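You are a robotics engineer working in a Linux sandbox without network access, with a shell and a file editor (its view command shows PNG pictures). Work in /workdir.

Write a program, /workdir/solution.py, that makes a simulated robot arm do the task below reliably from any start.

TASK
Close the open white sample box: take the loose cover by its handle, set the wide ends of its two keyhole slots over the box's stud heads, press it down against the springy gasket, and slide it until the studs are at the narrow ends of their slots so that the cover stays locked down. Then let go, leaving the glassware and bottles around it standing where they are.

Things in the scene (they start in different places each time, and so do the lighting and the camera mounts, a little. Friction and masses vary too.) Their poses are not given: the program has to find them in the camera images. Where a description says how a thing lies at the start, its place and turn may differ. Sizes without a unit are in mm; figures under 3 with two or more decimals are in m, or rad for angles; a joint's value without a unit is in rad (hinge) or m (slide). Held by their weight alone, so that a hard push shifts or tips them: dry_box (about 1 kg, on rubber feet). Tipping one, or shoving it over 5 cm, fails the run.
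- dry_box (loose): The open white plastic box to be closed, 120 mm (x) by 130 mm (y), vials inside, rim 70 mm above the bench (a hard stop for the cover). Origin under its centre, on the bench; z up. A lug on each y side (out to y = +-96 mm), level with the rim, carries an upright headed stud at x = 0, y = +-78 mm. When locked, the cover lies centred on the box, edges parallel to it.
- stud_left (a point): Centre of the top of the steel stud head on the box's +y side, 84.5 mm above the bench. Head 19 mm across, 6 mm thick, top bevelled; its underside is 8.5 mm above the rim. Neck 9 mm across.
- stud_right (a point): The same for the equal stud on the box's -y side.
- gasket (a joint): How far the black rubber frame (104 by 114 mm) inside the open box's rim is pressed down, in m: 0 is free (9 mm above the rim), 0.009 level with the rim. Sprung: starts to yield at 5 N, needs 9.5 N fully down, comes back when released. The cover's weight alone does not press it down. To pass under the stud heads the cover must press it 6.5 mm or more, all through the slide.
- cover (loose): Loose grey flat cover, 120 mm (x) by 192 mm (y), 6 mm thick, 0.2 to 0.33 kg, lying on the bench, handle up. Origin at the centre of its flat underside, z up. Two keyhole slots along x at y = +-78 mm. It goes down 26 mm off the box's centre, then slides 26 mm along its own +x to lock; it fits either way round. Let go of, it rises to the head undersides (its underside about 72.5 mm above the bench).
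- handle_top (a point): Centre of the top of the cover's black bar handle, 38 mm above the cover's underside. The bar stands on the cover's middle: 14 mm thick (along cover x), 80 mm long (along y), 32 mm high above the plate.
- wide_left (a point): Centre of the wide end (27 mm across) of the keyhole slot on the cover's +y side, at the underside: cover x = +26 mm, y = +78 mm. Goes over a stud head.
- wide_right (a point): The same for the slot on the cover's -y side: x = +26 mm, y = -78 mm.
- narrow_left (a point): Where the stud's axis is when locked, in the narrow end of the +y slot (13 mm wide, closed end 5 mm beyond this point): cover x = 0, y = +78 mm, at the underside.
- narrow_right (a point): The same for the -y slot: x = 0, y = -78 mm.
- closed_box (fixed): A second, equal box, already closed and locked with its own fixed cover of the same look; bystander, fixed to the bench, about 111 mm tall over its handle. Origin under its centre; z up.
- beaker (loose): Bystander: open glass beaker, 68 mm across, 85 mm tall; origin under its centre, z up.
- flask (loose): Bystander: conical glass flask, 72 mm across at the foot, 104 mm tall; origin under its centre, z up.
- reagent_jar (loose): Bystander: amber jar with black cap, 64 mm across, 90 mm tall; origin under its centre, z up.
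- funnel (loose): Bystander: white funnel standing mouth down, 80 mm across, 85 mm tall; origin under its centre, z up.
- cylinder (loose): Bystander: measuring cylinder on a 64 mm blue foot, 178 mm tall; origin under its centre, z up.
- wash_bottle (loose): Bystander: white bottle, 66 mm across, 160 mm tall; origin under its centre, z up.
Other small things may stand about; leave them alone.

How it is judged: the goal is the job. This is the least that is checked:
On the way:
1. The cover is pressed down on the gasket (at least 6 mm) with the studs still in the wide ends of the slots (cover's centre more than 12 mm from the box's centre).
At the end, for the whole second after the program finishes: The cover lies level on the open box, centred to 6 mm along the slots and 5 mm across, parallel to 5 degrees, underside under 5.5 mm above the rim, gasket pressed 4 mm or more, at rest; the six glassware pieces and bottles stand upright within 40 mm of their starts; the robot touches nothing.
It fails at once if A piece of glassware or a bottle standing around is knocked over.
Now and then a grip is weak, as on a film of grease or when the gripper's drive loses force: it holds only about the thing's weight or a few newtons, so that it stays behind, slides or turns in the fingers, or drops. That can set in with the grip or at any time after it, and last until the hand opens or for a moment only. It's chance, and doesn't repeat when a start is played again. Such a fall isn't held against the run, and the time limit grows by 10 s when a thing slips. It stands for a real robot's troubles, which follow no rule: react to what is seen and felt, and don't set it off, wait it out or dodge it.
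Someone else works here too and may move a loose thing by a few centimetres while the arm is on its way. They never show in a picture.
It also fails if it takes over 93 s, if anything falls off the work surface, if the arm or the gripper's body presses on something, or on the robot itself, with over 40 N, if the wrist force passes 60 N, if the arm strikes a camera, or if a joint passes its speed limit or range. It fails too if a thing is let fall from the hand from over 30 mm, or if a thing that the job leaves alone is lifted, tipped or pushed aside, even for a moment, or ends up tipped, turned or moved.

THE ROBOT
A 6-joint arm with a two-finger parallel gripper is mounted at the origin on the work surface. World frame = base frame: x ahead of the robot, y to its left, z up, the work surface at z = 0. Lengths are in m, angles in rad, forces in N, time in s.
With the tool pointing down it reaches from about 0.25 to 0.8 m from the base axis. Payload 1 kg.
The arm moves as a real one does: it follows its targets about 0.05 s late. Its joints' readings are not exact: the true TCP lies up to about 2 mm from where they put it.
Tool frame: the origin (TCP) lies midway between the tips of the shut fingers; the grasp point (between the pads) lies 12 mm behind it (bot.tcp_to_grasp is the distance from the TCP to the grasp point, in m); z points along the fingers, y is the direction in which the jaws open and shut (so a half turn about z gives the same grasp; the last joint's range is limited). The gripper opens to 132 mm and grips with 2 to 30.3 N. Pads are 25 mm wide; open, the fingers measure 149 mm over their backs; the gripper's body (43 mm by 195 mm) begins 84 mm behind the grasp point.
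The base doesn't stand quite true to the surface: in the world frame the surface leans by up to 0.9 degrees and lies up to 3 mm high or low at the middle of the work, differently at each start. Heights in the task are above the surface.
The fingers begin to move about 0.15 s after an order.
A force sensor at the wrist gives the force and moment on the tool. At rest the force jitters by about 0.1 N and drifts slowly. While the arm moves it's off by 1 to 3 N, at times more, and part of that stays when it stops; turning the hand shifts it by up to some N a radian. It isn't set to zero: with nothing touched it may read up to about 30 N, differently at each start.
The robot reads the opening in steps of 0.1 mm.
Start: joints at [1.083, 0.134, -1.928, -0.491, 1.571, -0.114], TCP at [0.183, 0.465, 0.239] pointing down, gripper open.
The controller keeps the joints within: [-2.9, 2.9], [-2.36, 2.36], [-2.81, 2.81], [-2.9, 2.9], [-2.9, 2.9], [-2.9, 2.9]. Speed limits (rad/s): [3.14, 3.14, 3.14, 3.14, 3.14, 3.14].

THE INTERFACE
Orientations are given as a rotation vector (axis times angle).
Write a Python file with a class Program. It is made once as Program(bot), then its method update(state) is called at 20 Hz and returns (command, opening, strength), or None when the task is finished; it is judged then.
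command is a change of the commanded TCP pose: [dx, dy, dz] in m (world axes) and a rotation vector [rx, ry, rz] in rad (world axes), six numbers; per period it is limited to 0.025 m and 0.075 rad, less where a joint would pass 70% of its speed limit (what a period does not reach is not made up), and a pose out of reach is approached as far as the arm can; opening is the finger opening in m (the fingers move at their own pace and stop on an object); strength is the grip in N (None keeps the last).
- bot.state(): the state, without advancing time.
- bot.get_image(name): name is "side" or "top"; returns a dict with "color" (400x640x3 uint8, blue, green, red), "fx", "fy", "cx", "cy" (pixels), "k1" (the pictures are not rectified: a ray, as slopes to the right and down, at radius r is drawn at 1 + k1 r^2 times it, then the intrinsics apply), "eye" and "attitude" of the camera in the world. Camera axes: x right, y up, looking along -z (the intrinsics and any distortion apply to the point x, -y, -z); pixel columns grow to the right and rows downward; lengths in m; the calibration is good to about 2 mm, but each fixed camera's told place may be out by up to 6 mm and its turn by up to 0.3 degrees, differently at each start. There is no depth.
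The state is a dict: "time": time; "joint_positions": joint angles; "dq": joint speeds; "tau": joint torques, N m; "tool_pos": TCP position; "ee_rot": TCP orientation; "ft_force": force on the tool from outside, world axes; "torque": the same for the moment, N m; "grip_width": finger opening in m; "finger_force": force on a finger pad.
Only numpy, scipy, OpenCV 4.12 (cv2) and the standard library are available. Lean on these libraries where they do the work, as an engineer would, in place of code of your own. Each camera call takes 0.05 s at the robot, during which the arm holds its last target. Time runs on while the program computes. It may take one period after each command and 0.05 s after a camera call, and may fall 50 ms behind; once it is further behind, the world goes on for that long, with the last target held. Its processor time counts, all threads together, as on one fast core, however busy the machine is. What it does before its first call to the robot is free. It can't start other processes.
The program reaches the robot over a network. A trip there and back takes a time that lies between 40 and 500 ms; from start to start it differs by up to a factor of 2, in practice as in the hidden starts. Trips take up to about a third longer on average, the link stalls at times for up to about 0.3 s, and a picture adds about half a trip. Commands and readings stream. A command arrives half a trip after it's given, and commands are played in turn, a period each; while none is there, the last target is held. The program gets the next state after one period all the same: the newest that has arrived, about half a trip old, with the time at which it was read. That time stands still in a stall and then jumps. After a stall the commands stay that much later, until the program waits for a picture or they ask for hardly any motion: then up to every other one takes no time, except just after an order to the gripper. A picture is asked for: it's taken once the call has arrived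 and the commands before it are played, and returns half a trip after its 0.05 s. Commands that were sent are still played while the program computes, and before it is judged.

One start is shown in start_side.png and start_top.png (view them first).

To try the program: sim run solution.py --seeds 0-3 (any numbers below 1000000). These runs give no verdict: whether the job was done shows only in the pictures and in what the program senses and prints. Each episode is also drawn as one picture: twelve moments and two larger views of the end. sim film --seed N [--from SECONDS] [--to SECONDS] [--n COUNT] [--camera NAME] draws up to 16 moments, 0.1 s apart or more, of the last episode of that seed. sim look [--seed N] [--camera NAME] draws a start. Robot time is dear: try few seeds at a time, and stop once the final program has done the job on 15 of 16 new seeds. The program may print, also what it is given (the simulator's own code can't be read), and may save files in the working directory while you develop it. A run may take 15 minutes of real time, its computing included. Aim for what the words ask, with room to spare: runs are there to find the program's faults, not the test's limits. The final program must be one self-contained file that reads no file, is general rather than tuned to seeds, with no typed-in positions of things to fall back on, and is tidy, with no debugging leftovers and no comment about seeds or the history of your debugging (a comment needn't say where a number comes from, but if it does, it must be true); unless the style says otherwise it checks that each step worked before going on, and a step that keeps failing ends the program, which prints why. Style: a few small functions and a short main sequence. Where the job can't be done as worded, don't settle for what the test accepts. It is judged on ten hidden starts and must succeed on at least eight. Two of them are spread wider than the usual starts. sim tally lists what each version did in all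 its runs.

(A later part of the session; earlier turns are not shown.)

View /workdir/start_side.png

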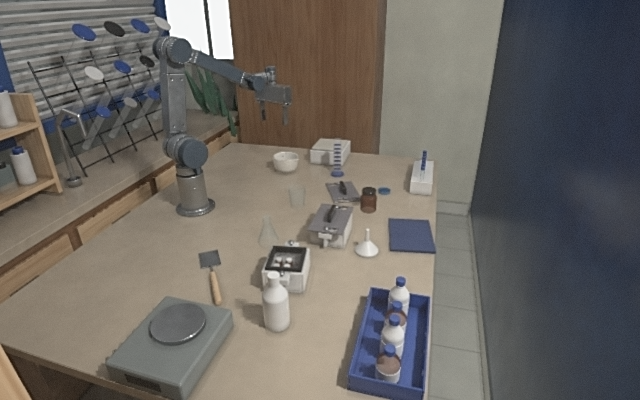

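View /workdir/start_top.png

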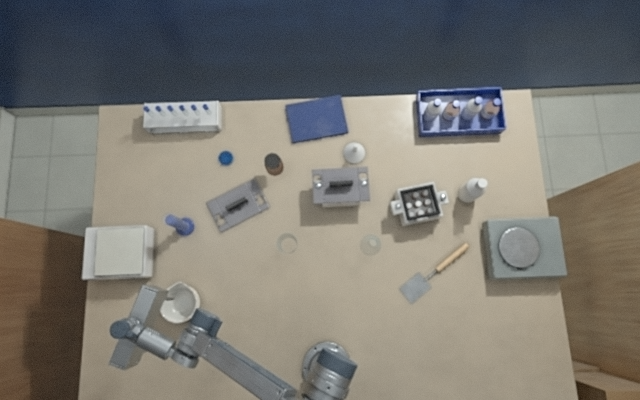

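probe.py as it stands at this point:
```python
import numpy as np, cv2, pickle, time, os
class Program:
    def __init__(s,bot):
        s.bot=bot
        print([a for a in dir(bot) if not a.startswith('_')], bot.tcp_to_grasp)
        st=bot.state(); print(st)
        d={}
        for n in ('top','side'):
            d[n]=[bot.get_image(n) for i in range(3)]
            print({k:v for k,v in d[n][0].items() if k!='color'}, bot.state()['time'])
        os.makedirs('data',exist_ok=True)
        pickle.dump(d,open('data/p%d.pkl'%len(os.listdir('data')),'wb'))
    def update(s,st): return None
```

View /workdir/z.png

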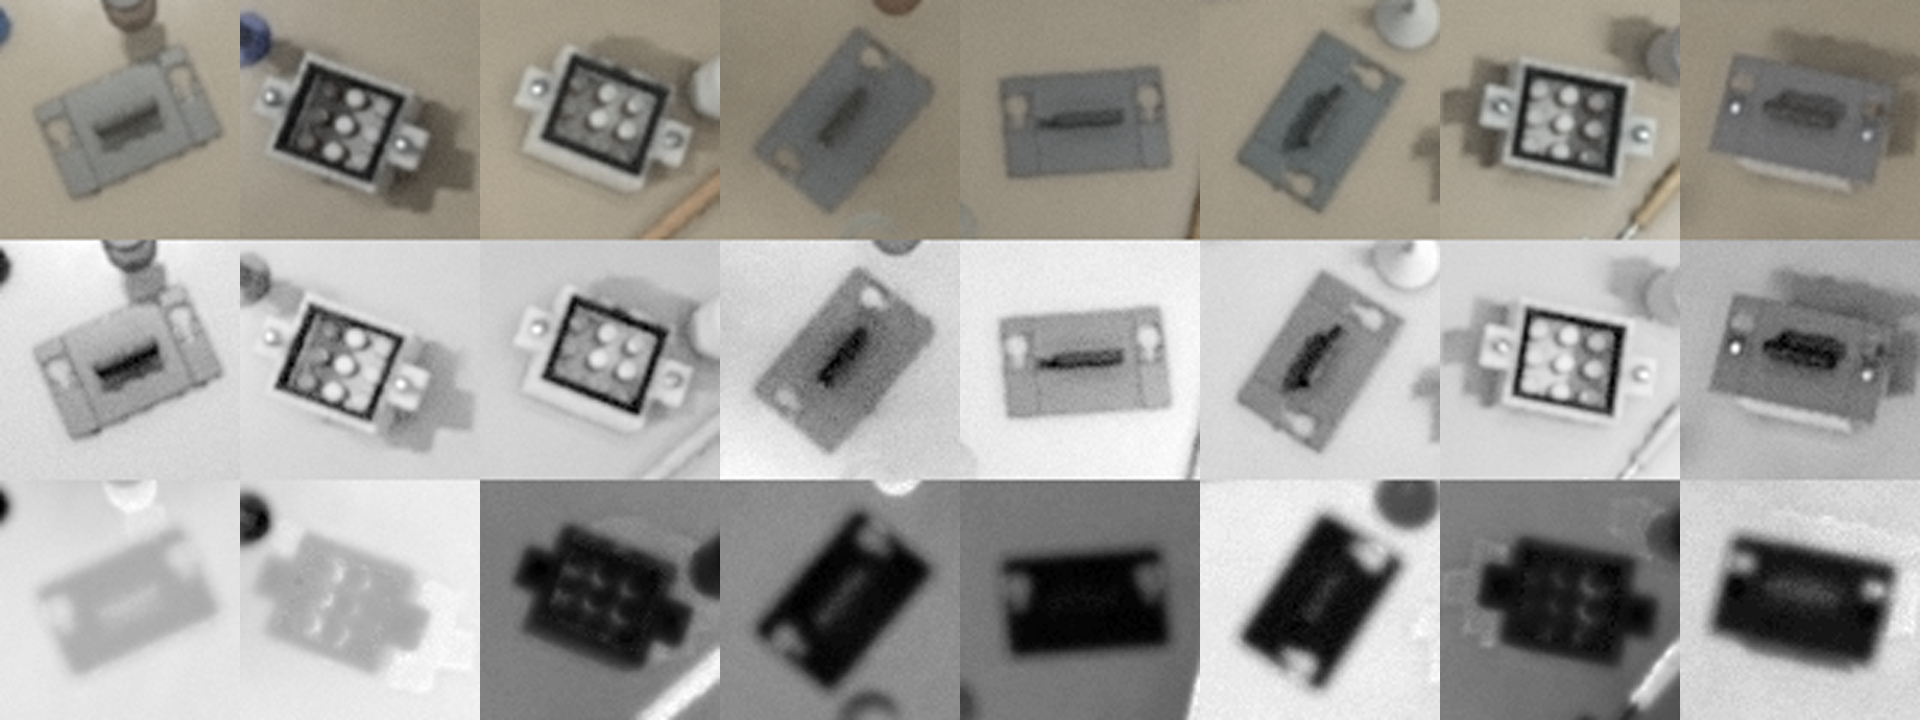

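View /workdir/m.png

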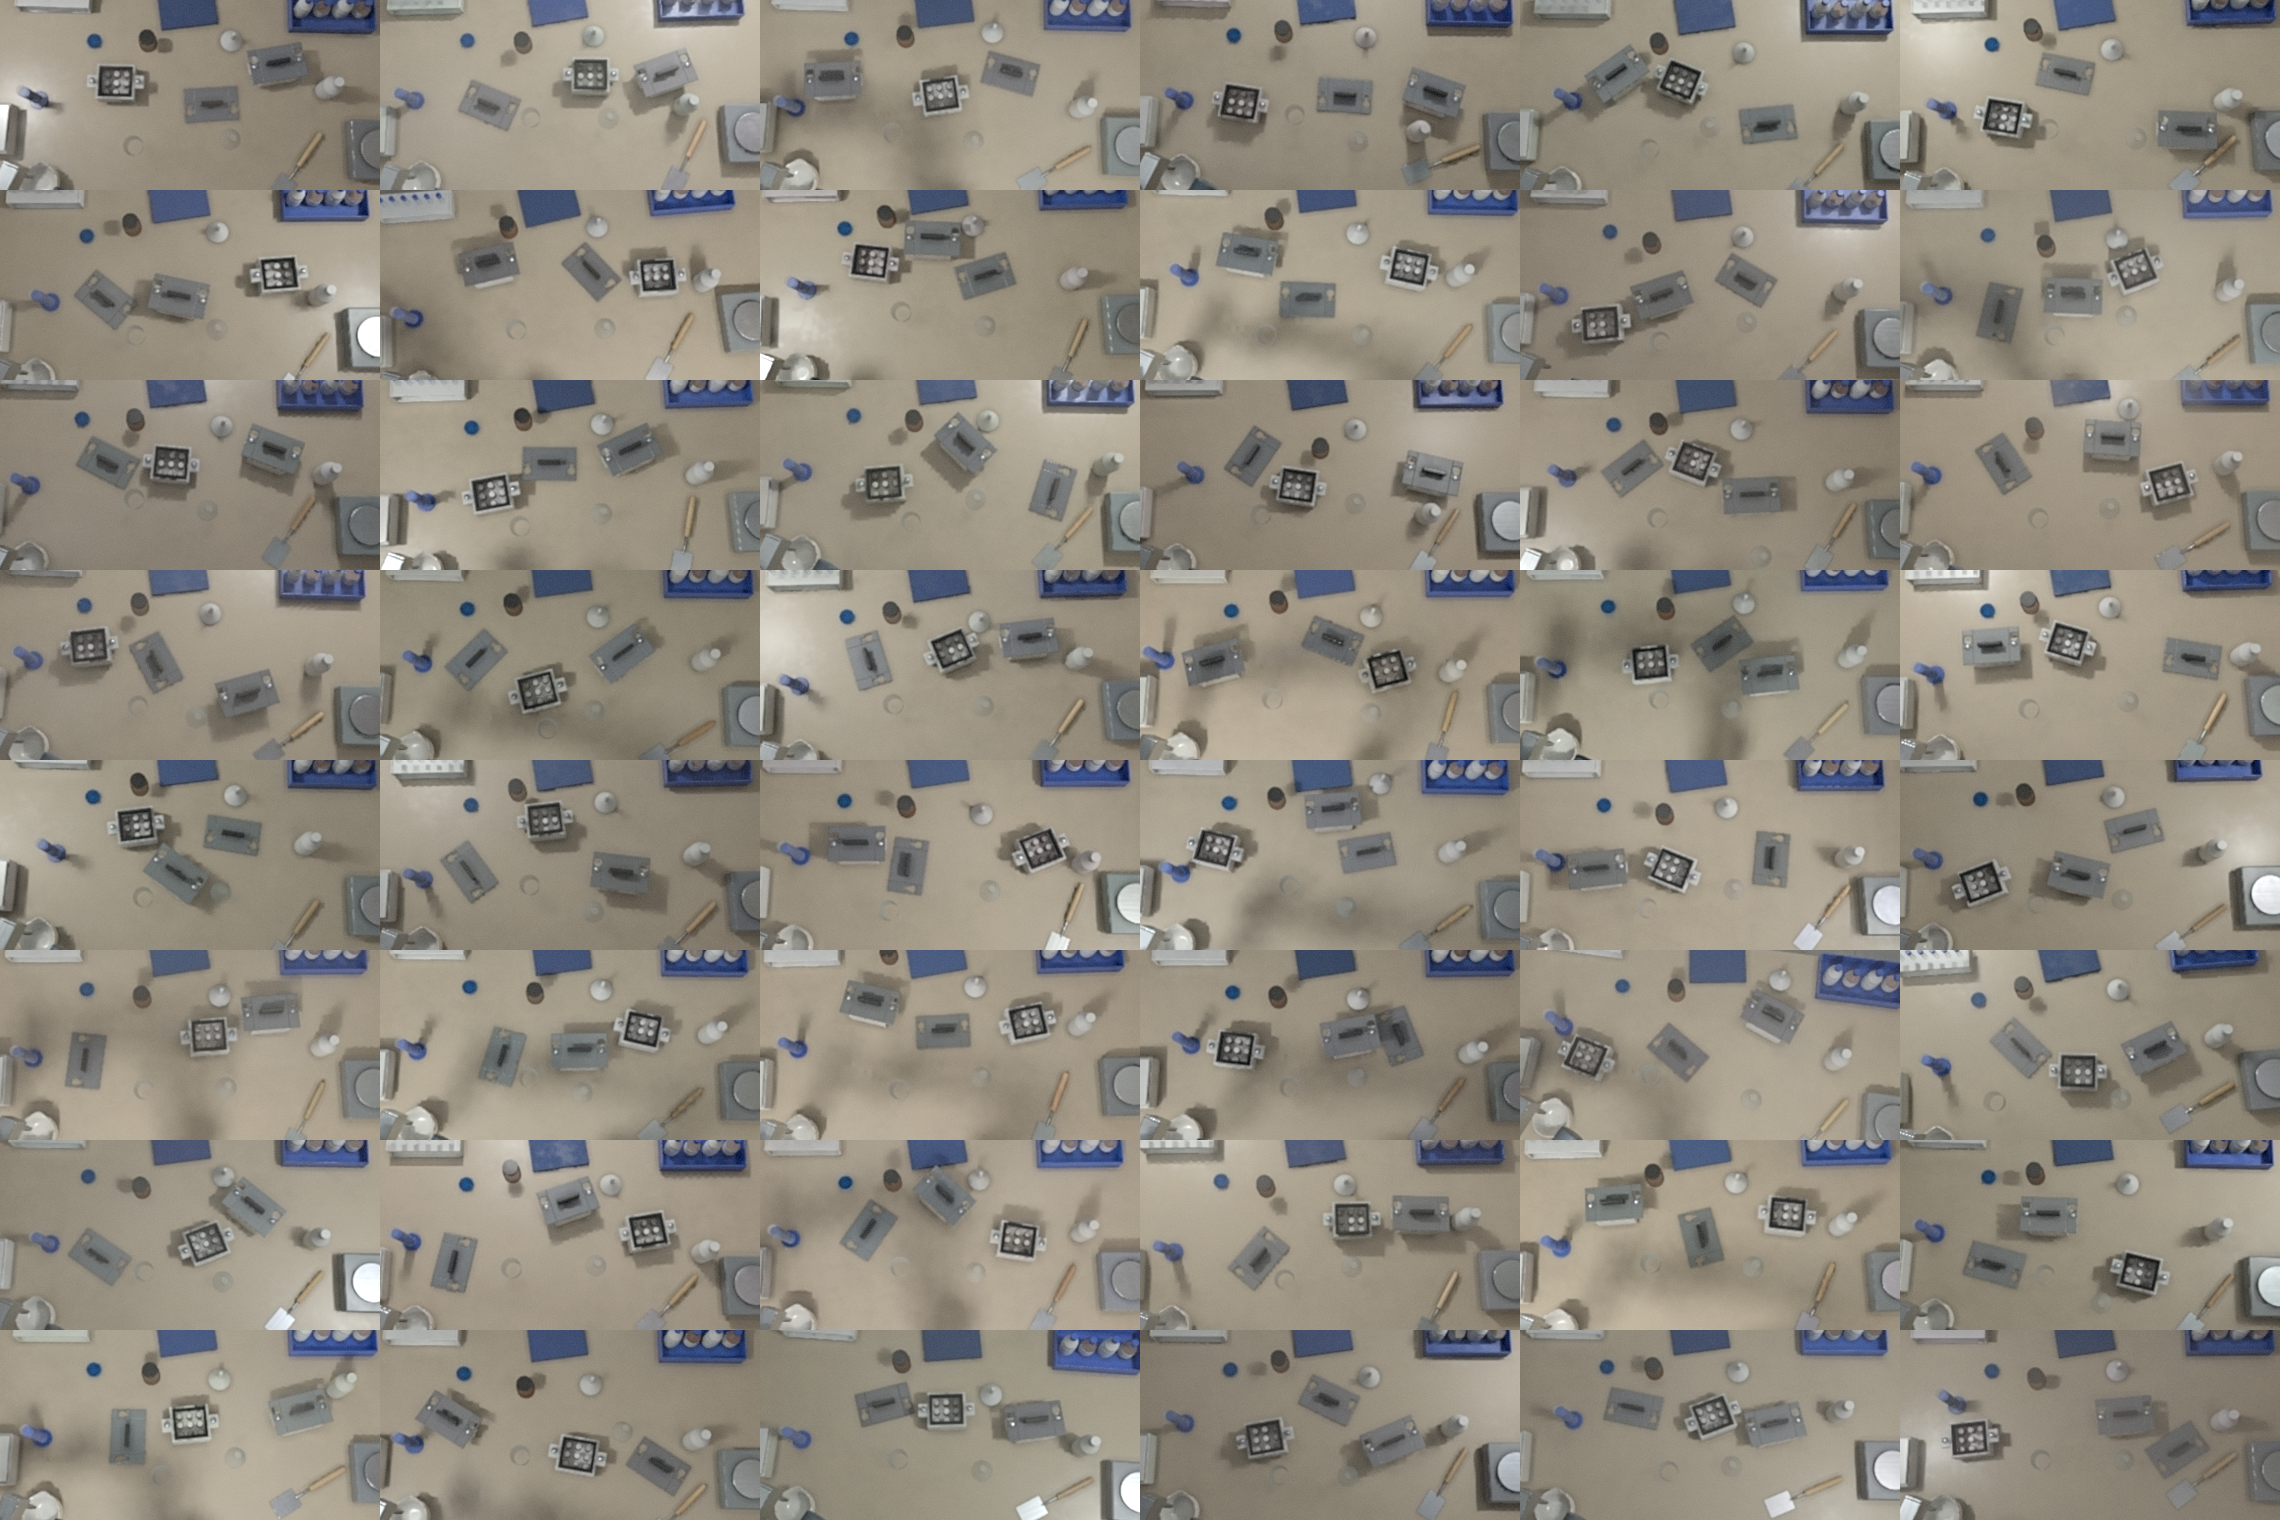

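```bash
cd /workdir; cat > vis.py <<'E'
import cv2
import numpy as np
from scipy.optimize import least_squares
from scipy.spatial.transform import Rotation

RIM = 0.070
PLATE = 0.006
SLIDE = 0.026
STUD_Y = 0.078
CELL = 0.004

def turn(yaw):
    c, s = np.cos(yaw), np.sin(yaw)
    return np.array([[c, -s, 0], [s, c, 0], [0, 0, 1.0]])

def wrap(a, period=2*np.pi):
    return (a + period / 2) % period - period / 2

def side(start, end, low, high, sign=1):
    """Edge samples (x, y, nx, ny, low, high, sign) along a wall; the solid lies to its left."""
    start, end = np.array(start), np.array(end)
    length = np.linalg.norm(end - start)
    dx, dy = (end - start) / length
    along = np.linspace(0.004, length - 0.004, max(2, int(length / 0.004)))
    return np.array([[*(start + t * np.array([dx, dy])), dy, -dx, low, high, sign] for t in along])

def outline(corners, low, high, sign=1):
    return np.vstack([side(a, b, low, high, sign) for a, b in zip(corners, corners[1:])])

def block(x, y, low, high, sign=1):
    return outline([(x, -y), (x, y), (-x, y), (-x, -y), (x, -y)], low, high, sign)

def hole(x, y, radius):
    a = np.radians(np.arange(-135, 136, 22.5))
    return np.array([[x + radius * c, y + radius * s, -c, -s, 0, PLATE, 1] for c, s in zip(np.cos(a), np.sin(a))])

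COVER = np.vstack([block(0.060, 0.096, 0, PLATE), hole(SLIDE, STUD_Y, 0.0135), hole(SLIDE, -STUD_Y, 0.0135)])
LUG = [(0.025, 0.065), (0.025, 0.096), (-0.025, 0.096), (-0.025, 0.065)]
BOX = np.vstack([block(0.052, 0.057, RIM, RIM + 0.009),
                 outline(LUG, RIM - 0.01, RIM, -1), outline([(-x, -y) for x, y in LUG], RIM - 0.01, RIM, -1)])

class View:
    def __init__(self, shot):
        self.shot = shot
        self.eye = np.asarray(shot["eye"])
        self.axes = Rotation.from_rotvec(shot["attitude"]).as_matrix()
        self.color = shot["color"].astype(np.float32)
        blue, green, red = cv2.split(np.log(self.color + 10))
        self.warmth = red - blue
        self.tone = self.color[...,2]/np.median(self.color[120:280,200:440,2])
        self.grey = self.color.mean(2)/np.median(self.color[120:280,200:440].mean(2))

    def pixels(self, points):
        p = (points - self.eye) @ self.axes
        x, y = p[..., 0] / -p[..., 2], p[..., 1] / p[..., 2]
        k = 1 + self.shot["k1"] * (x * x + y * y)
        return self.shot["cx"] + self.shot["fx"] * k * x, self.shot["cy"] + self.shot["fy"] * k * y

    def sample(self, image, points):
        u, v = self.pixels(points)
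        return cv2.remap(image, u.astype(np.float32), v.astype(np.float32), cv2.INTER_CUBIC, borderMode=cv2.BORDER_REPLICATE)

def grid(xs, ys, z):
    x, y = np.meshgrid(xs, ys, indexing="ij")
    return np.dstack([x, y, np.full_like(x, z)])

def place(view, model, pose):
    """World points and normals of a model's silhouette at pose (x, y, z, yaw)."""
    rot = turn(pose[3])
    points = model[:, :2] @ rot[:, :2].T + pose[:3]
    normals = model[:, 2:4] @ rot[:, :2].T
    facing = np.sum((view.eye - points) * normals, axis=1) > 0
    points[:, 2] += np.where(facing, model[:, 4], model[:, 5])
    return points, normals

def search(view, image, model, z, xs, ys, yaws):
    flat = view.sample(image, grid(xs, ys, z + model[0, 5]))
    flat = cv2.GaussianBlur(flat, (0, 0), 0.8)
    slope = np.dstack(np.gradient(flat))
    slope /= np.linalg.norm(slope, axis=2, keepdims=True) + 0.02
    half = int(0.116 / CELL)
    slope = cv2.copyMakeBorder(slope, half, half, half, half, cv2.BORDER_CONSTANT)
    scores = []
    for yaw in yaws:
        rot = turn(yaw)[:2, :2]
        cells = np.rint(model[:, :2] @ rot.T / CELL).astype(int) + half
        template = np.zeros((2 * half + 1, 2 * half + 1, 2), np.float32)
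        np.add.at(template, tuple(cells.T), model[:, 2:4] @ rot.T * model[:, 6:] / len(model))
        scores.append(cv2.matchTemplate(slope, template, cv2.TM_CCORR))
    return np.array(scores)

def peaks(scores, xs, ys, yaws, z, n):
    best = scores.max(0); out=[]
    for _ in range(n):
        i, j = np.unravel_index(best.argmax(), best.shape)
        out.append((np.array([xs[i], ys[j], z, yaws[scores[:, i, j].argmax()]]), best[i,j]))
        cv2.circle(best, (int(j), int(i)), 18, -1, -1)
    return out

def refine(view, image, model, pose, free=(0,1,3)):
    pose = np.array(pose, float); free=list(free)
    for reach in (0.008, 0.005, 0.004):
        points, normals = place(view, model, pose)
        offsets = np.arange(-reach, reach + 1e-6, 0.00025)
        rays = points[:, None] + offsets[:, None] * normals[:, None]
        step = 0.002 * normals[:, None]
        rise = (view.sample(image, rays + step) - view.sample(image, rays - step)) * model[:, 6:]
        best = rise.argmax(1)
        strength = rise.max(1)
        good = (best > 0) & (best < len(offsets) - 1) & (strength > 0.03)
        seen = points + offsets[best, None] * normals
        weight = good * np.clip(strength / 0.12, 0, 1)
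        def misfit(values):
            pose[free] = values
            p, n = place(view, model, pose)
            on_ray = view.eye + (seen - view.eye) * ((p[:, 2] - view.eye[2]) / (seen[:, 2] - view.eye[2]))[:, None]
            return np.sum((on_ray - p) * n, axis=1)
        fit = least_squares(lambda v: weight * misfit(v) * 1000, pose[free], loss="cauchy", f_scale=0.8, x_scale=0.001)
        error = misfit(fit.x)
    return pose, np.mean(good & (np.abs(error) < 0.0018)), error, good
E
cat > t1.py <<'E'
from vis import *
import pickle,sys,time
base=pickle.load(open('data/p0.pkl','rb'))['top'][0]
base=dict(base,eye=np.array([.25,-.01,1.52]),attitude=np.array([.158,-.149,-1.58]))
xs=np.arange(.2,.85,CELL);ys=np.arange(-.55,.55,CELL)
tiles=[]
for s in range(72):
    v=View(dict(base,color=cv2.imread('looks/top_%d.png'%s)))
    t=time.process_time()
    yaws=np.radians(np.arange(0,180,4))
    pb=peaks(search(v,v.grey,BOX,0,xs,ys,yaws),xs,ys,yaws,0,2)
    b,q,_,_=refine(v,v.grey,BOX,pb[0][0])
    yaws=np.radians(np.arange(0,360,4))
    pc=peaks(search(v,v.tone+2*v.warmth,COVER,0,xs,ys,yaws),xs,ys,yaws,0,4)
    o=''
    for p,sc in pc:
        c,qc,_,_=refine(v,v.tone+v.warmth,COVER,p,(0,1,2,3)); o+=' | %.2f q%.2f z%4.0f'%(sc,qc,c[2]*1000)
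    print(s,'box %.2f %.2f q%.2f'%(pb[0][1],pb[1][1],q),o,'%.2f'%(time.process_time()-t))
    if s<24:
      for m,p in((BOX,b),(COVER,refine(v,v.tone+v.warmth,COVER,pc[0][0])[0])):
        g=grid(np.arange(-.1,.1,.001),np.arange(-.12,.12,.001),m[0,5])@turn(p[3]).T+p[:3]
        im=np.clip(v.sample(v.color,g),0,255).astype(np.uint8)
        for r in m: cv2.circle(im,(int(round(r[1]*1000+120)),int(round(r[0]*1000+100))),0,(0,0,255))
        tiles.append(im)
cv2.imwrite('m.png',np.vstack([np.hstack(tiles[i*8:i*8+8]) for i in range(6)]))
E
python3 t1.py
```

View /workdir/m.png

```text
0 box 0.84 0.41 q0.78  | 0.84 q0.80 z  32 | 0.71 q0.68 z  81 | 0.60 q0.59 z-164 | 0.52 q0.55 z-166 5.51
1 box 0.84 0.40 q0.52  | 0.82 q0.73 z   8 | 0.77 q0.74 z  62 | 0.57 q0.25 z -14 | 0.49 q0.43 z  -6 5.52
2 box 0.84 0.43 q0.68  | 0.83 q0.66 z   8 | 0.77 q0.69 z  51 | 0.63 q0.51 z  31 | 0.53 q0.47 z  26 5.52
3 box 0.85 0.36 q0.60  | 0.81 q0.70 z  18 | 0.69 q0.65 z  55 | 0.50 q0.48 z -35 | 0.49 q0.49 z  81 5.51
4 box 0.81 0.43 q0.57  | 0.82 q0.74 z -16 | 0.74 q0.64 z  62 | 0.54 q0.32 z -40 | 0.43 q0.66 z  91 5.59
5 box 0.84 0.43 q0.58  | 0.85 q0.85 z  25 | 0.74 q0.66 z  54 | 0.61 q0.47 z  46 | 0.56 q0.54 z  62 5.86
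6 box 0.80 0.42 q0.69  | 0.82 q0.71 z  34 | 0.74 q0.62 z  73 | 0.59 q0.53 z -30 | 0.40 q0.49 z -31 5.44
7 box 0.81 0.41 q0.59  | 0.84 q0.79 z  23 | 0.70 q0.74 z  79 | 0.55 q0.55 z -34 | 0.46 q0.52 z -33 5.45
8 box 0.82 0.38 q0.83  | 0.82 q0.70 z   7 | 0.71 q0.57 z  73 | 0.56 q0.43 z   6 | 0.48 q0.56 z-160 5.55
9 box 0.80 0.40 q0.53  | 0.82 q0.76 z  -6 | 0.70 q0.56 z  52 | 0.58 q0.46 z-112 | 0.49 q0.44 z  -4 5.54
10 box 0.83 0.42 q0.59  | 0.82 q0.71 z   9 | 0.75 q0.69 z  68 | 0.59 q0.58 z -47 | 0.36 q0.32 z   1 5.52
11 box 0.81 0.41 q0.54  | 0.83 q0.92 z -24 | 0.75 q0.72 z  72 | 0.55 q0.48 z  13 | 0.42 q0.66 z  91 5.53
12 box 0.86 0.44 q0.58  | 0.86 q0.79 z  -3 | 0.71 q0.84 z  77 | 0.51 q0.48 z   7 | 0.47 q0.58 z-198 5.43
13 box 0.84 0.36 q0.67  | 0.80 q0.64 z  26 | 0.59 q0.46 z -28 | 0.59 q0.62 z  75 | 0.49 q0.45 z   1 5.48
14 box 0.85 0.50 q0.81  | 0.83 q0.75 z  26 | 0.66 q0.64 z  90 | 0.52 q0.47 z  44 | 0.49 q0.59 z-167 5.60
15 box 0.79 0.44 q0.61  | 0.80 q0.82 z   6 | 0.68 q0.56 z  51 | 0.52 q0.45 z -26 | 0.39 q0.26 z  25 5.45
16 box 0.86 0.41 q0.50  | 0.82 q0.77 z   2 | 0.74 q0.71 z  58 | 0.59 q0.48 z  48 | 0.44 q0.55 z  26 5.56
17 box 0.84 0.42 q0.82  | 0.83 q0.72 z  16 | 0.72 q0.59 z  86 | 0.51 q0.63 z-160 | 0.45 q0.58 z-165 5.51
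18 box 0.75 0.39 q0.53  | 0.84 q0.81 z  19 | 0.69 q0.52 z  70 | 0.54 q0.31 z -15 | 0.37 q0.12 z -39 5.54
19 box 0.84 0.41 q0.68  | 0.85 q0.88 z  -2 | 0.76 q0.77 z  53 | 0.50 q0.45 z -13 | 0.43 q0.45 z  48 5.49
20 box 0.85 0.43 q0.68  | 0.83 q0.85 z -12 | 0.75 q0.71 z  78 | 0.57 q0.45 z  10 | 0.49 q0.58 z-180 5.46
21 box 0.79 0.40 q0.56  | 0.74 q0.64 z  38 | 0.65 q0.63 z  68 | 0.53 q0.44 z  20 | 0.45 q0.45 z  27 5.50
22 box 0.79 0.40 q0.71  | 0.83 q0.90 z  21 | 0.67 q0.75 z  90 | 0.59 q0.52 z -23 | 0.51 q0.38 z  38 5.46
23 box 0.85 0.45 q0.56  | 0.81 q0.74 z  21 | 0.67 q0.69 z  77 | 0.53 q0.51 z  59 | 0.50 q0.41 z  -9 5.54
24 box 0.86 0.41 q0.62  | 0.82 q0.64 z  11 | 0.77 q0.73 z  67 | 0.51 q0.25 z  13 | 0.48 q0.57 z-180 5.63
25 box 0.79 0.44 q0.57  | 0.80 q0.75 z  10 | 0.54 q0.55 z-180 | 0.52 q0.34 z  60 | 0.46 q0.53 z-183 5.62
26 box 0.83 0.41 q0.59  | 0.82 q0.82 z  -2 | 0.69 q0.62 z  63 | 0.54 q0.52 z -53 | 0.38 q0.43 z -54 5.57
27 box 0.80 0.41 q0.62  | 0.83 q0.69 z   4 | 0.76 q0.71 z  55 | 0.62 q0.58 z -18 | 0.47 q0.50 z -26 5.53
28 box 0.75 0.54 q0.54  | 0.84 q0.73 z   7 | 0.68 q0.74 z  77 | 0.61 q0.59 z -37 | 0.48 q0.53 z -62 5.57
29 box 0.84 0.40 q0.72  | 0.82 q0.74 z  35 | 0.71 q0.68 z  72 | 0.49 q0.34 z -11 | 0.39 q0.55 z  17 5.52
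30 box 0.88 0.40 q0.65  | 0.81 q0.76 z  34 | 0.69 q0.64 z  84 | 0.57 q0.30 z   8 | 0.44 q0.18 z  12 5.50
31 box 0.82 0.45 q0.52  | 0.84 q0.89 z -15 | 0.76 q0.71 z  58 | 0.54 q0.52 z -60 | 0.44 q0.20 z  -1 5.40
32 box 0.83 0.42 q0.79  | 0.83 q0.79 z  26 | 0.67 q0.66 z  83 | 0.60 q0.42 z -16 | 0.48 q0.57 z-157 5.41
33 box 0.85 0.41 q0.89  | 0.84 q0.74 z  29 | 0.74 q0.73 z  83 | 0.56 q0.55 z -23 | 0.39 q0.26 z -22 5.30
34 box 0.82 0.46 q0.72  | 0.82 q0.81 z -10 | 0.71 q0.68 z  52 | 0.49 q0.55 z  -2 | 0.44 q0.49 z  -4 5.30
35 box 0.75 0.37 q0.82  | 0.80 q0.72 z  38 | 0.63 q0.55 z  84 | 0.56 q0.57 z -10 | 0.39 q0.53 z -39 5.61
36 box 0.81 0.42 q0.76  | 0.83 q0.75 z  45 | 0.71 q0.69 z  63 | 0.60 q0.65 z -33 | 0.46 q0.48 z -25 5.57
37 box 0.85 0.44 q0.69  | 0.82 q0.71 z  15 | 0.77 q0.73 z  54 | 0.62 q0.53 z 103 | 0.49 q0.45 z  40 5.56
38 box 0.79 0.49 q0.69  | 0.83 q0.85 z  -2 | 0.75 q0.80 z  64 | 0.50 q0.40 z -88 | 0.38 q0.53 z-170 5.54
39 box 0.84 0.47 q0.50  | 0.85 q0.85 z   5 | 0.58 q0.40 z  -9 | 0.53 q0.54 z -52 | 0.48 q0.52 z -54 5.51
40 box 0.85 0.42 q0.66  | 0.82 q0.75 z   6 | 0.74 q0.70 z  56 | 0.58 q0.48 z  57 | 0.47 q0.49 z  45 5.55
41 box 0.83 0.42 q0.81  | 0.84 q0.80 z  31 | 0.63 q0.70 z  85 | 0.54 q0.54 z -13 | 0.41 q0.51 z -14 5.54
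42 box 0.75 0.46 q0.76  | 0.82 q0.68 z  40 | 0.72 q0.64 z  53 | 0.53 q0.49 z  15 | 0.39 q0.45 z  13 5.77
43 box 0.85 0.38 q0.82  | 0.83 q0.71 z  56 | 0.75 q0.66 z  96 | 0.53 q0.46 z  83 | 0.50 q0.42 z  13 5.57
44 box 0.80 0.39 q0.57  | 0.82 q0.79 z  30 | 0.75 q0.71 z  64 | 0.54 q0.53 z -45 | 0.45 q0.51 z -45 5.56
45 box 0.79 0.40 q0.80  | 0.82 q0.67 z  49 | 0.77 q0.71 z  75 | 0.53 q0.36 z -34 | 0.40 q0.25 z   0 5.47
46 box 0.81 0.40 q0.62  | 0.81 q0.64 z  18 | 0.72 q0.57 z  69 | 0.53 q0.36 z   4 | 0.51 q0.50 z-183 5.42
47 box 0.86 0.40 q0.84  | 0.82 q0.73 z  42 | 0.62 q0.64 z  81 | 0.54 q0.58 z-163 | 0.52 q0.51 z  51 5.40
48 box 0.84 0.40 q0.79  | 0.82 q0.77 z  25 | 0.67 q0.64 z 101 | 0.52 q0.41 z -19 | 0.52 q0.35 z  84 5.56
49 box 0.81 0.41 q0.66  | 0.83 q0.82 z  14 | 0.73 q0.77 z  71 | 0.53 q0.55 z -33 | 0.42 q0.53 z -34 5.52
50 box 0.83 0.39 q0.86  | 0.83 q0.83 z  30 | 0.72 q0.75 z  81 | 0.55 q0.63 z-153 | 0.46 q0.32 z-143 5.49
51 box 0.81 0.40 q0.78  | 0.83 q0.78 z   2 | 0.66 q0.63 z  72 | 0.54 q0.35 z  51 | 0.47 q0.41 z -22 5.55
52 box 0.83 0.40 q0.67  | 0.83 q0.87 z   2 | 0.69 q0.71 z  65 | 0.55 q0.42 z -33 | 0.51 q0.47 z  78 5.50
53 box 0.84 0.37 q0.84  | 0.82 q0.76 z  35 | 0.67 q0.60 z  62 | 0.62 q0.47 z  -1 | 0.51 q0.42 z -17 5.44
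54 box 0.83 0.41 q0.74  | 0.83 q0.85 z  17 | 0.71 q0.67 z  65 | 0.53 q0.38 z -17 | 0.46 q0.37 z -36 5.50
55 box 0.84 0.37 q0.47  | 0.80 q0.69 z  29 | 0.69 q0.57 z  75 | 0.56 q0.51 z -13 | 0.47 q0.45 z  26 5.58
56 box 0.85 0.41 q0.56  | 0.81 q0.76 z   2 | 0.75 q0.73 z  58 | 0.54 q0.54 z  36 | 0.35 q0.41 z  31 5.55
57 box 0.83 0.40 q0.69  | 0.77 q0.59 z  37 | 0.58 q0.51 z  84 | 0.57 q0.62 z-170 | 0.45 q0.54 z-166 5.56
58 box 0.79 0.39 q0.78  | 0.81 q0.77 z   7 | 0.73 q0.69 z  57 | 0.54 q0.55 z-154 | 0.44 q0.53 z  10 5.51
59 box 0.81 0.40 q0.83  | 0.81 q0.72 z  47 | 0.73 q0.75 z  68 | 0.53 q0.55 z -11 | 0.46 q0.49 z -10 5.51
60 box 0.85 0.37 q0.56  | 0.81 q0.74 z  27 | 0.66 q0.65 z  79 | 0.55 q0.47 z  42 | 0.38 q0.28 z  13 5.53
61 box 0.82 0.41 q0.56  | 0.84 q0.77 z  18 | 0.73 q0.79 z  72 | 0.58 q0.53 z -55 | 0.47 q0.45 z -51 5.46
62 box 0.79 0.40 q0.53  | 0.84 q0.74 z  13 | 0.70 q0.67 z  54 | 0.58 q0.51 z -64 | 0.40 q0.36 z  11 5.50
63 box 0.81 0.36 q0.68  | 0.81 q0.64 z  52 | 0.64 q0.59 z  64 | 0.54 q0.47 z  -4 | 0.48 q0.58 z -19 5.54
64 box 0.83 0.40 q0.80  | 0.83 q0.73 z  37 | 0.70 q0.57 z  42 | 0.55 q0.37 z -31 | 0.39 q0.32 z  19 5.60
65 box 0.87 0.40 q0.87  | 0.82 q0.68 z  58 | 0.66 q0.59 z  90 | 0.54 q0.50 z  48 | 0.48 q0.48 z  55 5.55
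66 box 0.84 0.41 q0.70  | 0.81 q0.68 z  29 | 0.68 q0.47 z  13 | 0.56 q0.54 z -35 | 0.35 q0.25 z  31 5.62
67 box 0.86 0.42 q0.64  | 0.83 q0.85 z  28 | 0.67 q0.58 z  84 | 0.54 q0.41 z  -1 | 0.48 q0.38 z -23 5.63
68 box 0.87 0.39 q0.74  | 0.81 q0.84 z  19 | 0.69 q0.54 z  54 | 0.58 q0.52 z -51 | 0.48 q0.40 z -51 5.52
69 box 0.79 0.39 q0.64  | 0.81 q0.63 z  40 | 0.65 q0.36 z  36 | 0.51 q0.55 z -29 | 0.50 q0.30 z  81 5.64
70 box 0.85 0.37 q0.77  | 0.81 q0.77 z  26 | 0.66 q0.57 z  88 | 0.54 q0.43 z  19 | 0.44 q0.38 z  77 5.56
71 box 0.71 0.38 q0.73  | 0.78 q0.61 z  40 | 0.67 q0.56 z  73 | 0.62 q0.59 z -20 | 0.49 q0.52 z -11 5.58
```

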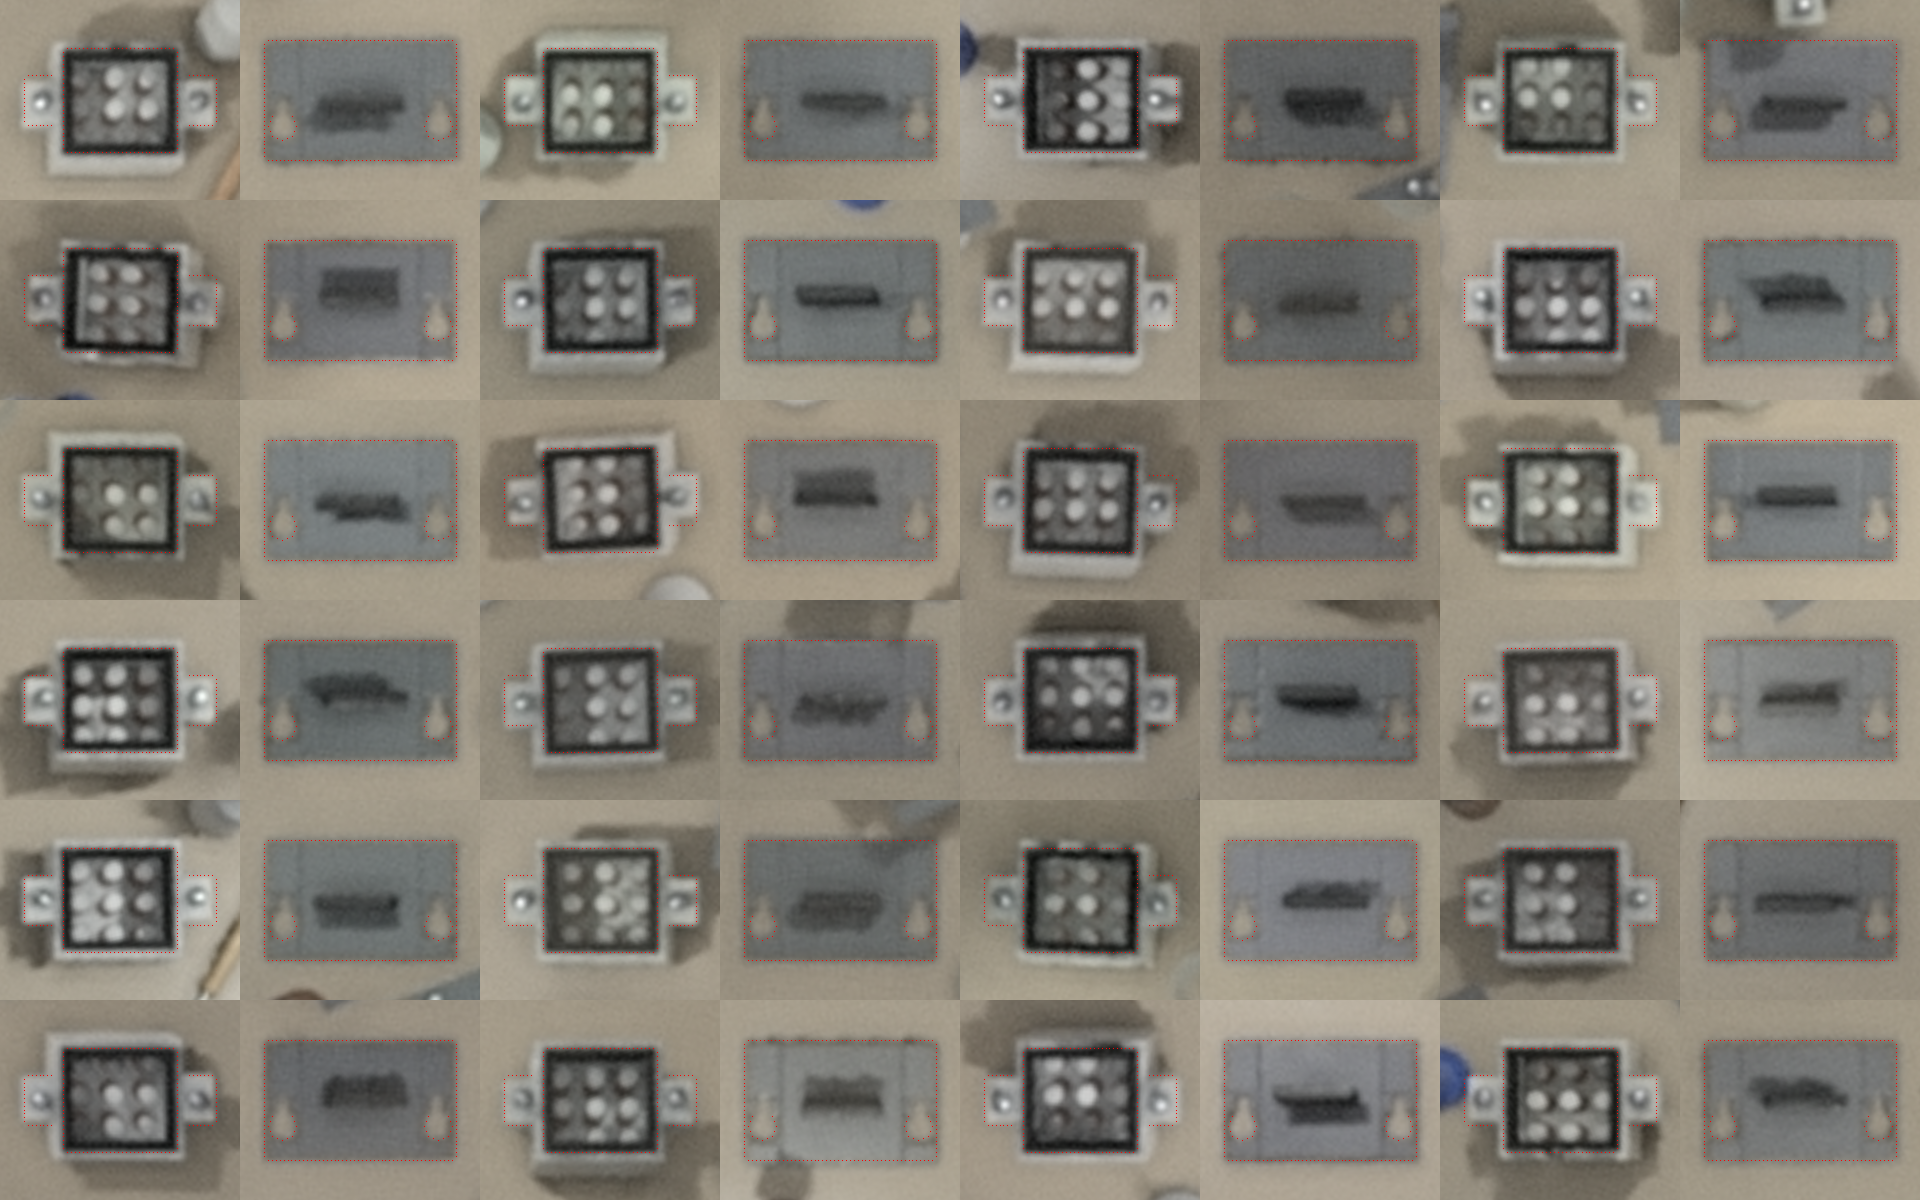

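```bash
cd /workdir; python3 - <<'E'
s=open('vis.py').read()
s=s.replace("from scipy.spatial","from scipy.signal import fftconvolve\nfrom scipy.spatial")
a=s.index("    slope = np.dstack(np.gradient");b=s.index("def peaks")
s=s[:a]+'''    dx, dy = np.gradient(flat)
    slope = (dx + 1j * dy) / (np.hypot(dx, dy) + 0.02)
    half = int(0.116 / CELL)
    templates = np.zeros((len(yaws), 2 * half + 1, 2 * half + 1), np.complex64)
    for template, yaw in zip(templates, yaws):
        cells = half - np.rint(model[:, :2] @ turn(yaw)[:2, :2].T / CELL).astype(int)
        normals = (model[:, 2] + 1j * model[:, 3]) * np.exp(1j * yaw) * model[:, 6]
        np.add.at(template, tuple(cells.T), normals.conj() / len(model))
    return fftconvolve(np.pad(slope, half)[None], templates, "valid", axes=(1, 2)).real

'''+s[b:]
s=s.replace("best = scores.max(0);","best = scores.max(0).copy();")
s=s.replace("free=list(free)","free=list(free); swell=0")
s=s.replace("pose[free] = values","pose[free] = values[:-1]").replace("* n, axis=1)\n        fit","* n, axis=1) - values[-1]*model[:,6]\n        fit")
s=s.replace('pose[free], loss="cauchy", f_scale=0.8, x_scale=0.001)','[*pose[free],swell], loss="soft_l1" if reach>.006 else "cauchy", f_scale=0.8, x_scale="jac")')
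s=s.replace("error = misfit(fit.x)","error = misfit(fit.x); swell=fit.x[-1]").replace("error, good\n","swell, good\n")
open('vis.py','w').write(s)
t=open('t1.py').read()
t=t.replace("b,q,_,_=","b,q,sw,_=").replace("c,qc,_,_=refine(v,v.tone+v.warmth,COVER,p,(0,1,2,3)); o+=' | %.2f q%.2f z%4.0f'%(sc,qc,c[2]*1000)","c,qc,w,_=refine(v,v.tone+v.warmth,COVER,p); o+=' | %.2f q%.2f w%4.1f'%(sc,qc,w*1000)").replace("q%.2f'%(pb[0][1],pb[1][1],q)","q%.2f w%.1f'%(pb[0][1],pb[1][1],q,sw*1000)").replace("range(72)","range(24)").replace("yaws,0,4)","yaws,0,2)")
open('t1.py','w').write(t)
E
python3 t1.py
cat > mot.py <<'E'
import pickle, os
DT=0.05
DOWN=np.array([[0,1,0],[1,0,0],[0,0,-1.]])
class Program:
    def __init__(s,bot):
        s.bot=bot; s.state=bot.state(); s.log=[]; s.shots=[]
        s.pos=np.array(s.state['tool_pos']); R=Rotation.from_rotvec(s.state['ee_rot']); s.rot=R
        m=R.as_matrix(); s.yaw=np.arctan2(m[1,1],m[0,1]); s.open=0.08; s.strength=30; s.tag=''
        s.g=s.main()
    def update(s,st):
        s.state=st; s.log.append((s.tag,s.pos.copy(),s.yaw,st))
        r=next(s.g,None)
        if r is None: pickle.dump((s.log,s.shots),open('data/r%d.pkl'%len(os.listdir('data')),'wb'))
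        return r
    def step(s,pos,yaw):
        R=Rotation.from_matrix(turn(yaw)@DOWN)
        c=np.r_[pos-s.pos,(R*s.rot.inv()).as_rotvec()]
        s.pos=np.array(pos);s.yaw=yaw;s.rot=R
        return c,s.open,s.strength
    def hold(s,t):
        for _ in range(int(t/DT)): yield s.step(s.pos,s.yaw)
    def move(s,pos,yaw,v=0.25):
        p0=s.pos.copy();y0=s.yaw;d=np.linalg.norm(pos-p0)
        n=int(max(d/v,abs(yaw-y0)/0.85,np.sqrt(d*5),.2)/DT)
        for i in range(1,n+1):
            u=(1-np.cos(np.pi*i/n))/2
            yield s.step(p0+u*(pos-p0),y0+u*(yaw-y0))
    def look(s,both=True):
        t=s.bot.get_image('top'); sd=s.bot.get_image('side') if both else None
        s.shots.append((s.tag,t,sd,s.pos.copy(),s.yaw,s.bot.state())); return View(t)
    def force(s):
        f=[]
        for _ in range(6):
            yield s.step(s.pos,s.yaw); f.append(s.state['ft_force'])
        return np.mean(f,0)
    def touch(s,lim,zmin,v=0.005):
        yield from s.hold(.7); f0=yield from s.force()
        while s.state['ft_force'][2]-f0[2]<lim and s.pos[2]>zmin:
            yield s.step(s.pos-[0,0,v*DT],s.yaw)
        z=s.state['tool_pos'][2]
        yield from s.hold(1.2)
        return z
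    def main(s):
        v=s.look()
        xs=np.arange(.2,.85,CELL);ys=np.arange(-.55,.55,CELL)
        yaws=np.radians(np.arange(0,180,4))
        b=refine(v,v.grey,BOX,peaks(search(v,v.grey,BOX,0,xs,ys,yaws),xs,ys,yaws,0,1)[0][0])[0]
        yaws=np.radians(np.arange(0,360,4))
        c=refine(v,v.tone+v.warmth,COVER,peaks(search(v,v.tone+2*v.warmth,COVER,0,xs,ys,yaws),xs,ys,yaws,0,1)[0][0])[0]
        print(b,c,s.bot.state()['time'])
        az=np.arctan2(c[1],c[0])
        gy=az-np.pi/2+wrap(c[3]-az+np.pi/2,np.pi)
        s.tag='above'; yield from s.move(np.r_[c[:2],.22],gy); s.look()
        s.tag='low'; yield from s.move(np.r_[c[:2],.07],gy); s.look()
        s.tag='down'; yield from s.move(np.r_[c[:2],.022],gy)
        s.tag='touch'; z=yield from s.touch(3,-.01)
        s.tag='grip'; yield from s.move(np.r_[c[:2],z+.002],gy); s.open=0; yield from s.hold(2); s.look()
        s.tag='lift'; yield from s.move(np.r_[c[:2],.22],gy); yield from s.hold(1.2)
        az=np.arctan2(b[1],b[0])
        py=az-np.pi/2+wrap(b[3]-az+np.pi/2,np.pi)
        cy=py+c[3]-gy
        t=b[:2]-SLIDE*np.array([np.cos(cy),np.sin(cy)])
        s.tag='over'; yield from s.move(np.r_[t,.22],py); s.look()
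        s.tag='hover'; yield from s.move(np.r_[t,z+.105],py); s.look()
        s.tag='set'; yield from s.touch(10,z+.06); s.look()
        s.tag='up'; yield from s.move(np.r_[t,z+.105],py); yield from s.hold(1)
E
cat vis.py mot.py > probe.py; sim run probe.py --seeds 0-1; ls data pics
```

View /workdir/m.png

```text
0 box 0.84 0.41 q0.82 w-0.7  | 0.84 q0.84 w 1.8 | 0.71 q0.41 w 2.1 1.98
1 box 0.84 0.40 q0.70 w-1.9  | 0.82 q0.77 w 0.8 | 0.77 q0.62 w 1.9 0.45
2 box 0.84 0.43 q0.77 w-0.9  | 0.83 q0.72 w 0.8 | 0.77 q0.68 w 1.3 0.51
3 box 0.85 0.36 q0.71 w-1.2  | 0.81 q0.67 w 1.0 | 0.69 q0.52 w 2.3 0.42
4 box 0.81 0.43 q0.72 w-1.4  | 0.82 q0.74 w-0.7 | 0.74 q0.66 w 2.5 0.43
5 box 0.84 0.43 q0.72 w-1.4  | 0.85 q0.91 w 1.2 | 0.74 q0.64 w 1.7 0.42
6 box 0.80 0.42 q0.68 w-0.7  | 0.82 q0.80 w 1.7 | 0.74 q0.42 w 2.7 0.69
7 box 0.81 0.41 q0.76 w-1.3  | 0.84 q0.86 w 1.3 | 0.70 q0.49 w 2.6 0.42
8 box 0.82 0.38 q0.83 w-0.6  | 0.82 q0.76 w 0.6 | 0.71 q0.55 w 1.6 0.46
9 box 0.80 0.40 q0.71 w-1.7  | 0.82 q0.79 w 0.0 | 0.70 q0.50 w 2.0 0.45
10 box 0.83 0.42 q0.69 w-1.5  | 0.82 q0.71 w 0.4 | 0.75 q0.48 w 1.8 0.48
11 box 0.81 0.41 q0.70 w-1.5  | 0.83 q0.84 w-0.8 | 0.75 q0.62 w 2.2 3.29
12 box 0.86 0.44 q0.69 w-1.8  | 0.86 q0.80 w-0.1 | 0.71 q0.57 w 2.9 0.44
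13 box 0.84 0.36 q0.78 w-1.2  | 0.80 q0.66 w 1.3 | 0.59 q0.45 w-0.9 0.45
14 box 0.85 0.50 q0.83 w-0.8  | 0.83 q0.80 w 1.2 | 0.66 q0.32 w 0.2 0.45
15 box 0.79 0.44 q0.72 w-1.3  | 0.80 q0.87 w 0.6 | 0.68 q0.57 w 1.0 0.47
16 box 0.86 0.41 q0.70 w-1.9  | 0.82 q0.80 w 0.2 | 0.74 q0.55 w 1.2 1.26
17 box 0.84 0.42 q0.82 w-0.6  | 0.83 q0.75 w 0.9 | 0.72 q0.50 w 1.7 0.43
18 box 0.75 0.39 q0.68 w-1.5  | 0.84 q0.87 w 1.1 | 0.69 q0.46 w 1.8 1.24
19 box 0.84 0.41 q0.74 w-1.2  | 0.85 q0.88 w 0.0 | 0.76 q0.66 w 2.0 0.41
20 box 0.85 0.43 q0.82 w-1.1  | 0.83 q0.84 w-0.4 | 0.75 q0.51 w 1.7 0.43
21 box 0.79 0.40 q0.74 w-1.3  | 0.74 q0.73 w 2.3 | 0.65 q0.50 w 1.7 1.63
22 box 0.79 0.40 q0.80 w-0.9  | 0.83 q0.88 w 1.1 | 0.67 q0.35 w 3.0 0.44
23 box 0.85 0.45 q0.72 w-1.3  | 0.81 q0.79 w 1.3 | 0.67 q0.49 w 2.9 1.26
seed 0: ran (39.11 s, 0.47 s of it while the program computed)
  peaks (forces smoothed over 0.04 s; joint_speed as a share of its limit): {'wrist_N': 24.26, 'joint_speed': 0.35}
  printed:
    [ 0.4854505  -0.36395017  0.          2.74727888] [ 0.51756149 -0.09018939  0.          5.65840014] 1.7167
seed 1: ran (39.98 s, 0.48 s of it while the program computed)
  peaks (forces smoothed over 0.04 s; joint_speed as a share of its limit): {'wrist_N': 24.8, 'joint_speed': 0.54}
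  printed:
    [0.60267588 0.00114106 0.         0.36088213] [ 0.47554627 -0.21015001  0.          4.32831499] 1.6583
seed 0 drawn, picture: /workdir/pics/film_4_0.png
seed 1 drawn, picture: /workdir/pics/film_4_1.png
2 run
data:
p0.pkl
p1.pkl
r2.pkl
r3.pkl

pics:
film_4_0.png
film_4_1.png
```

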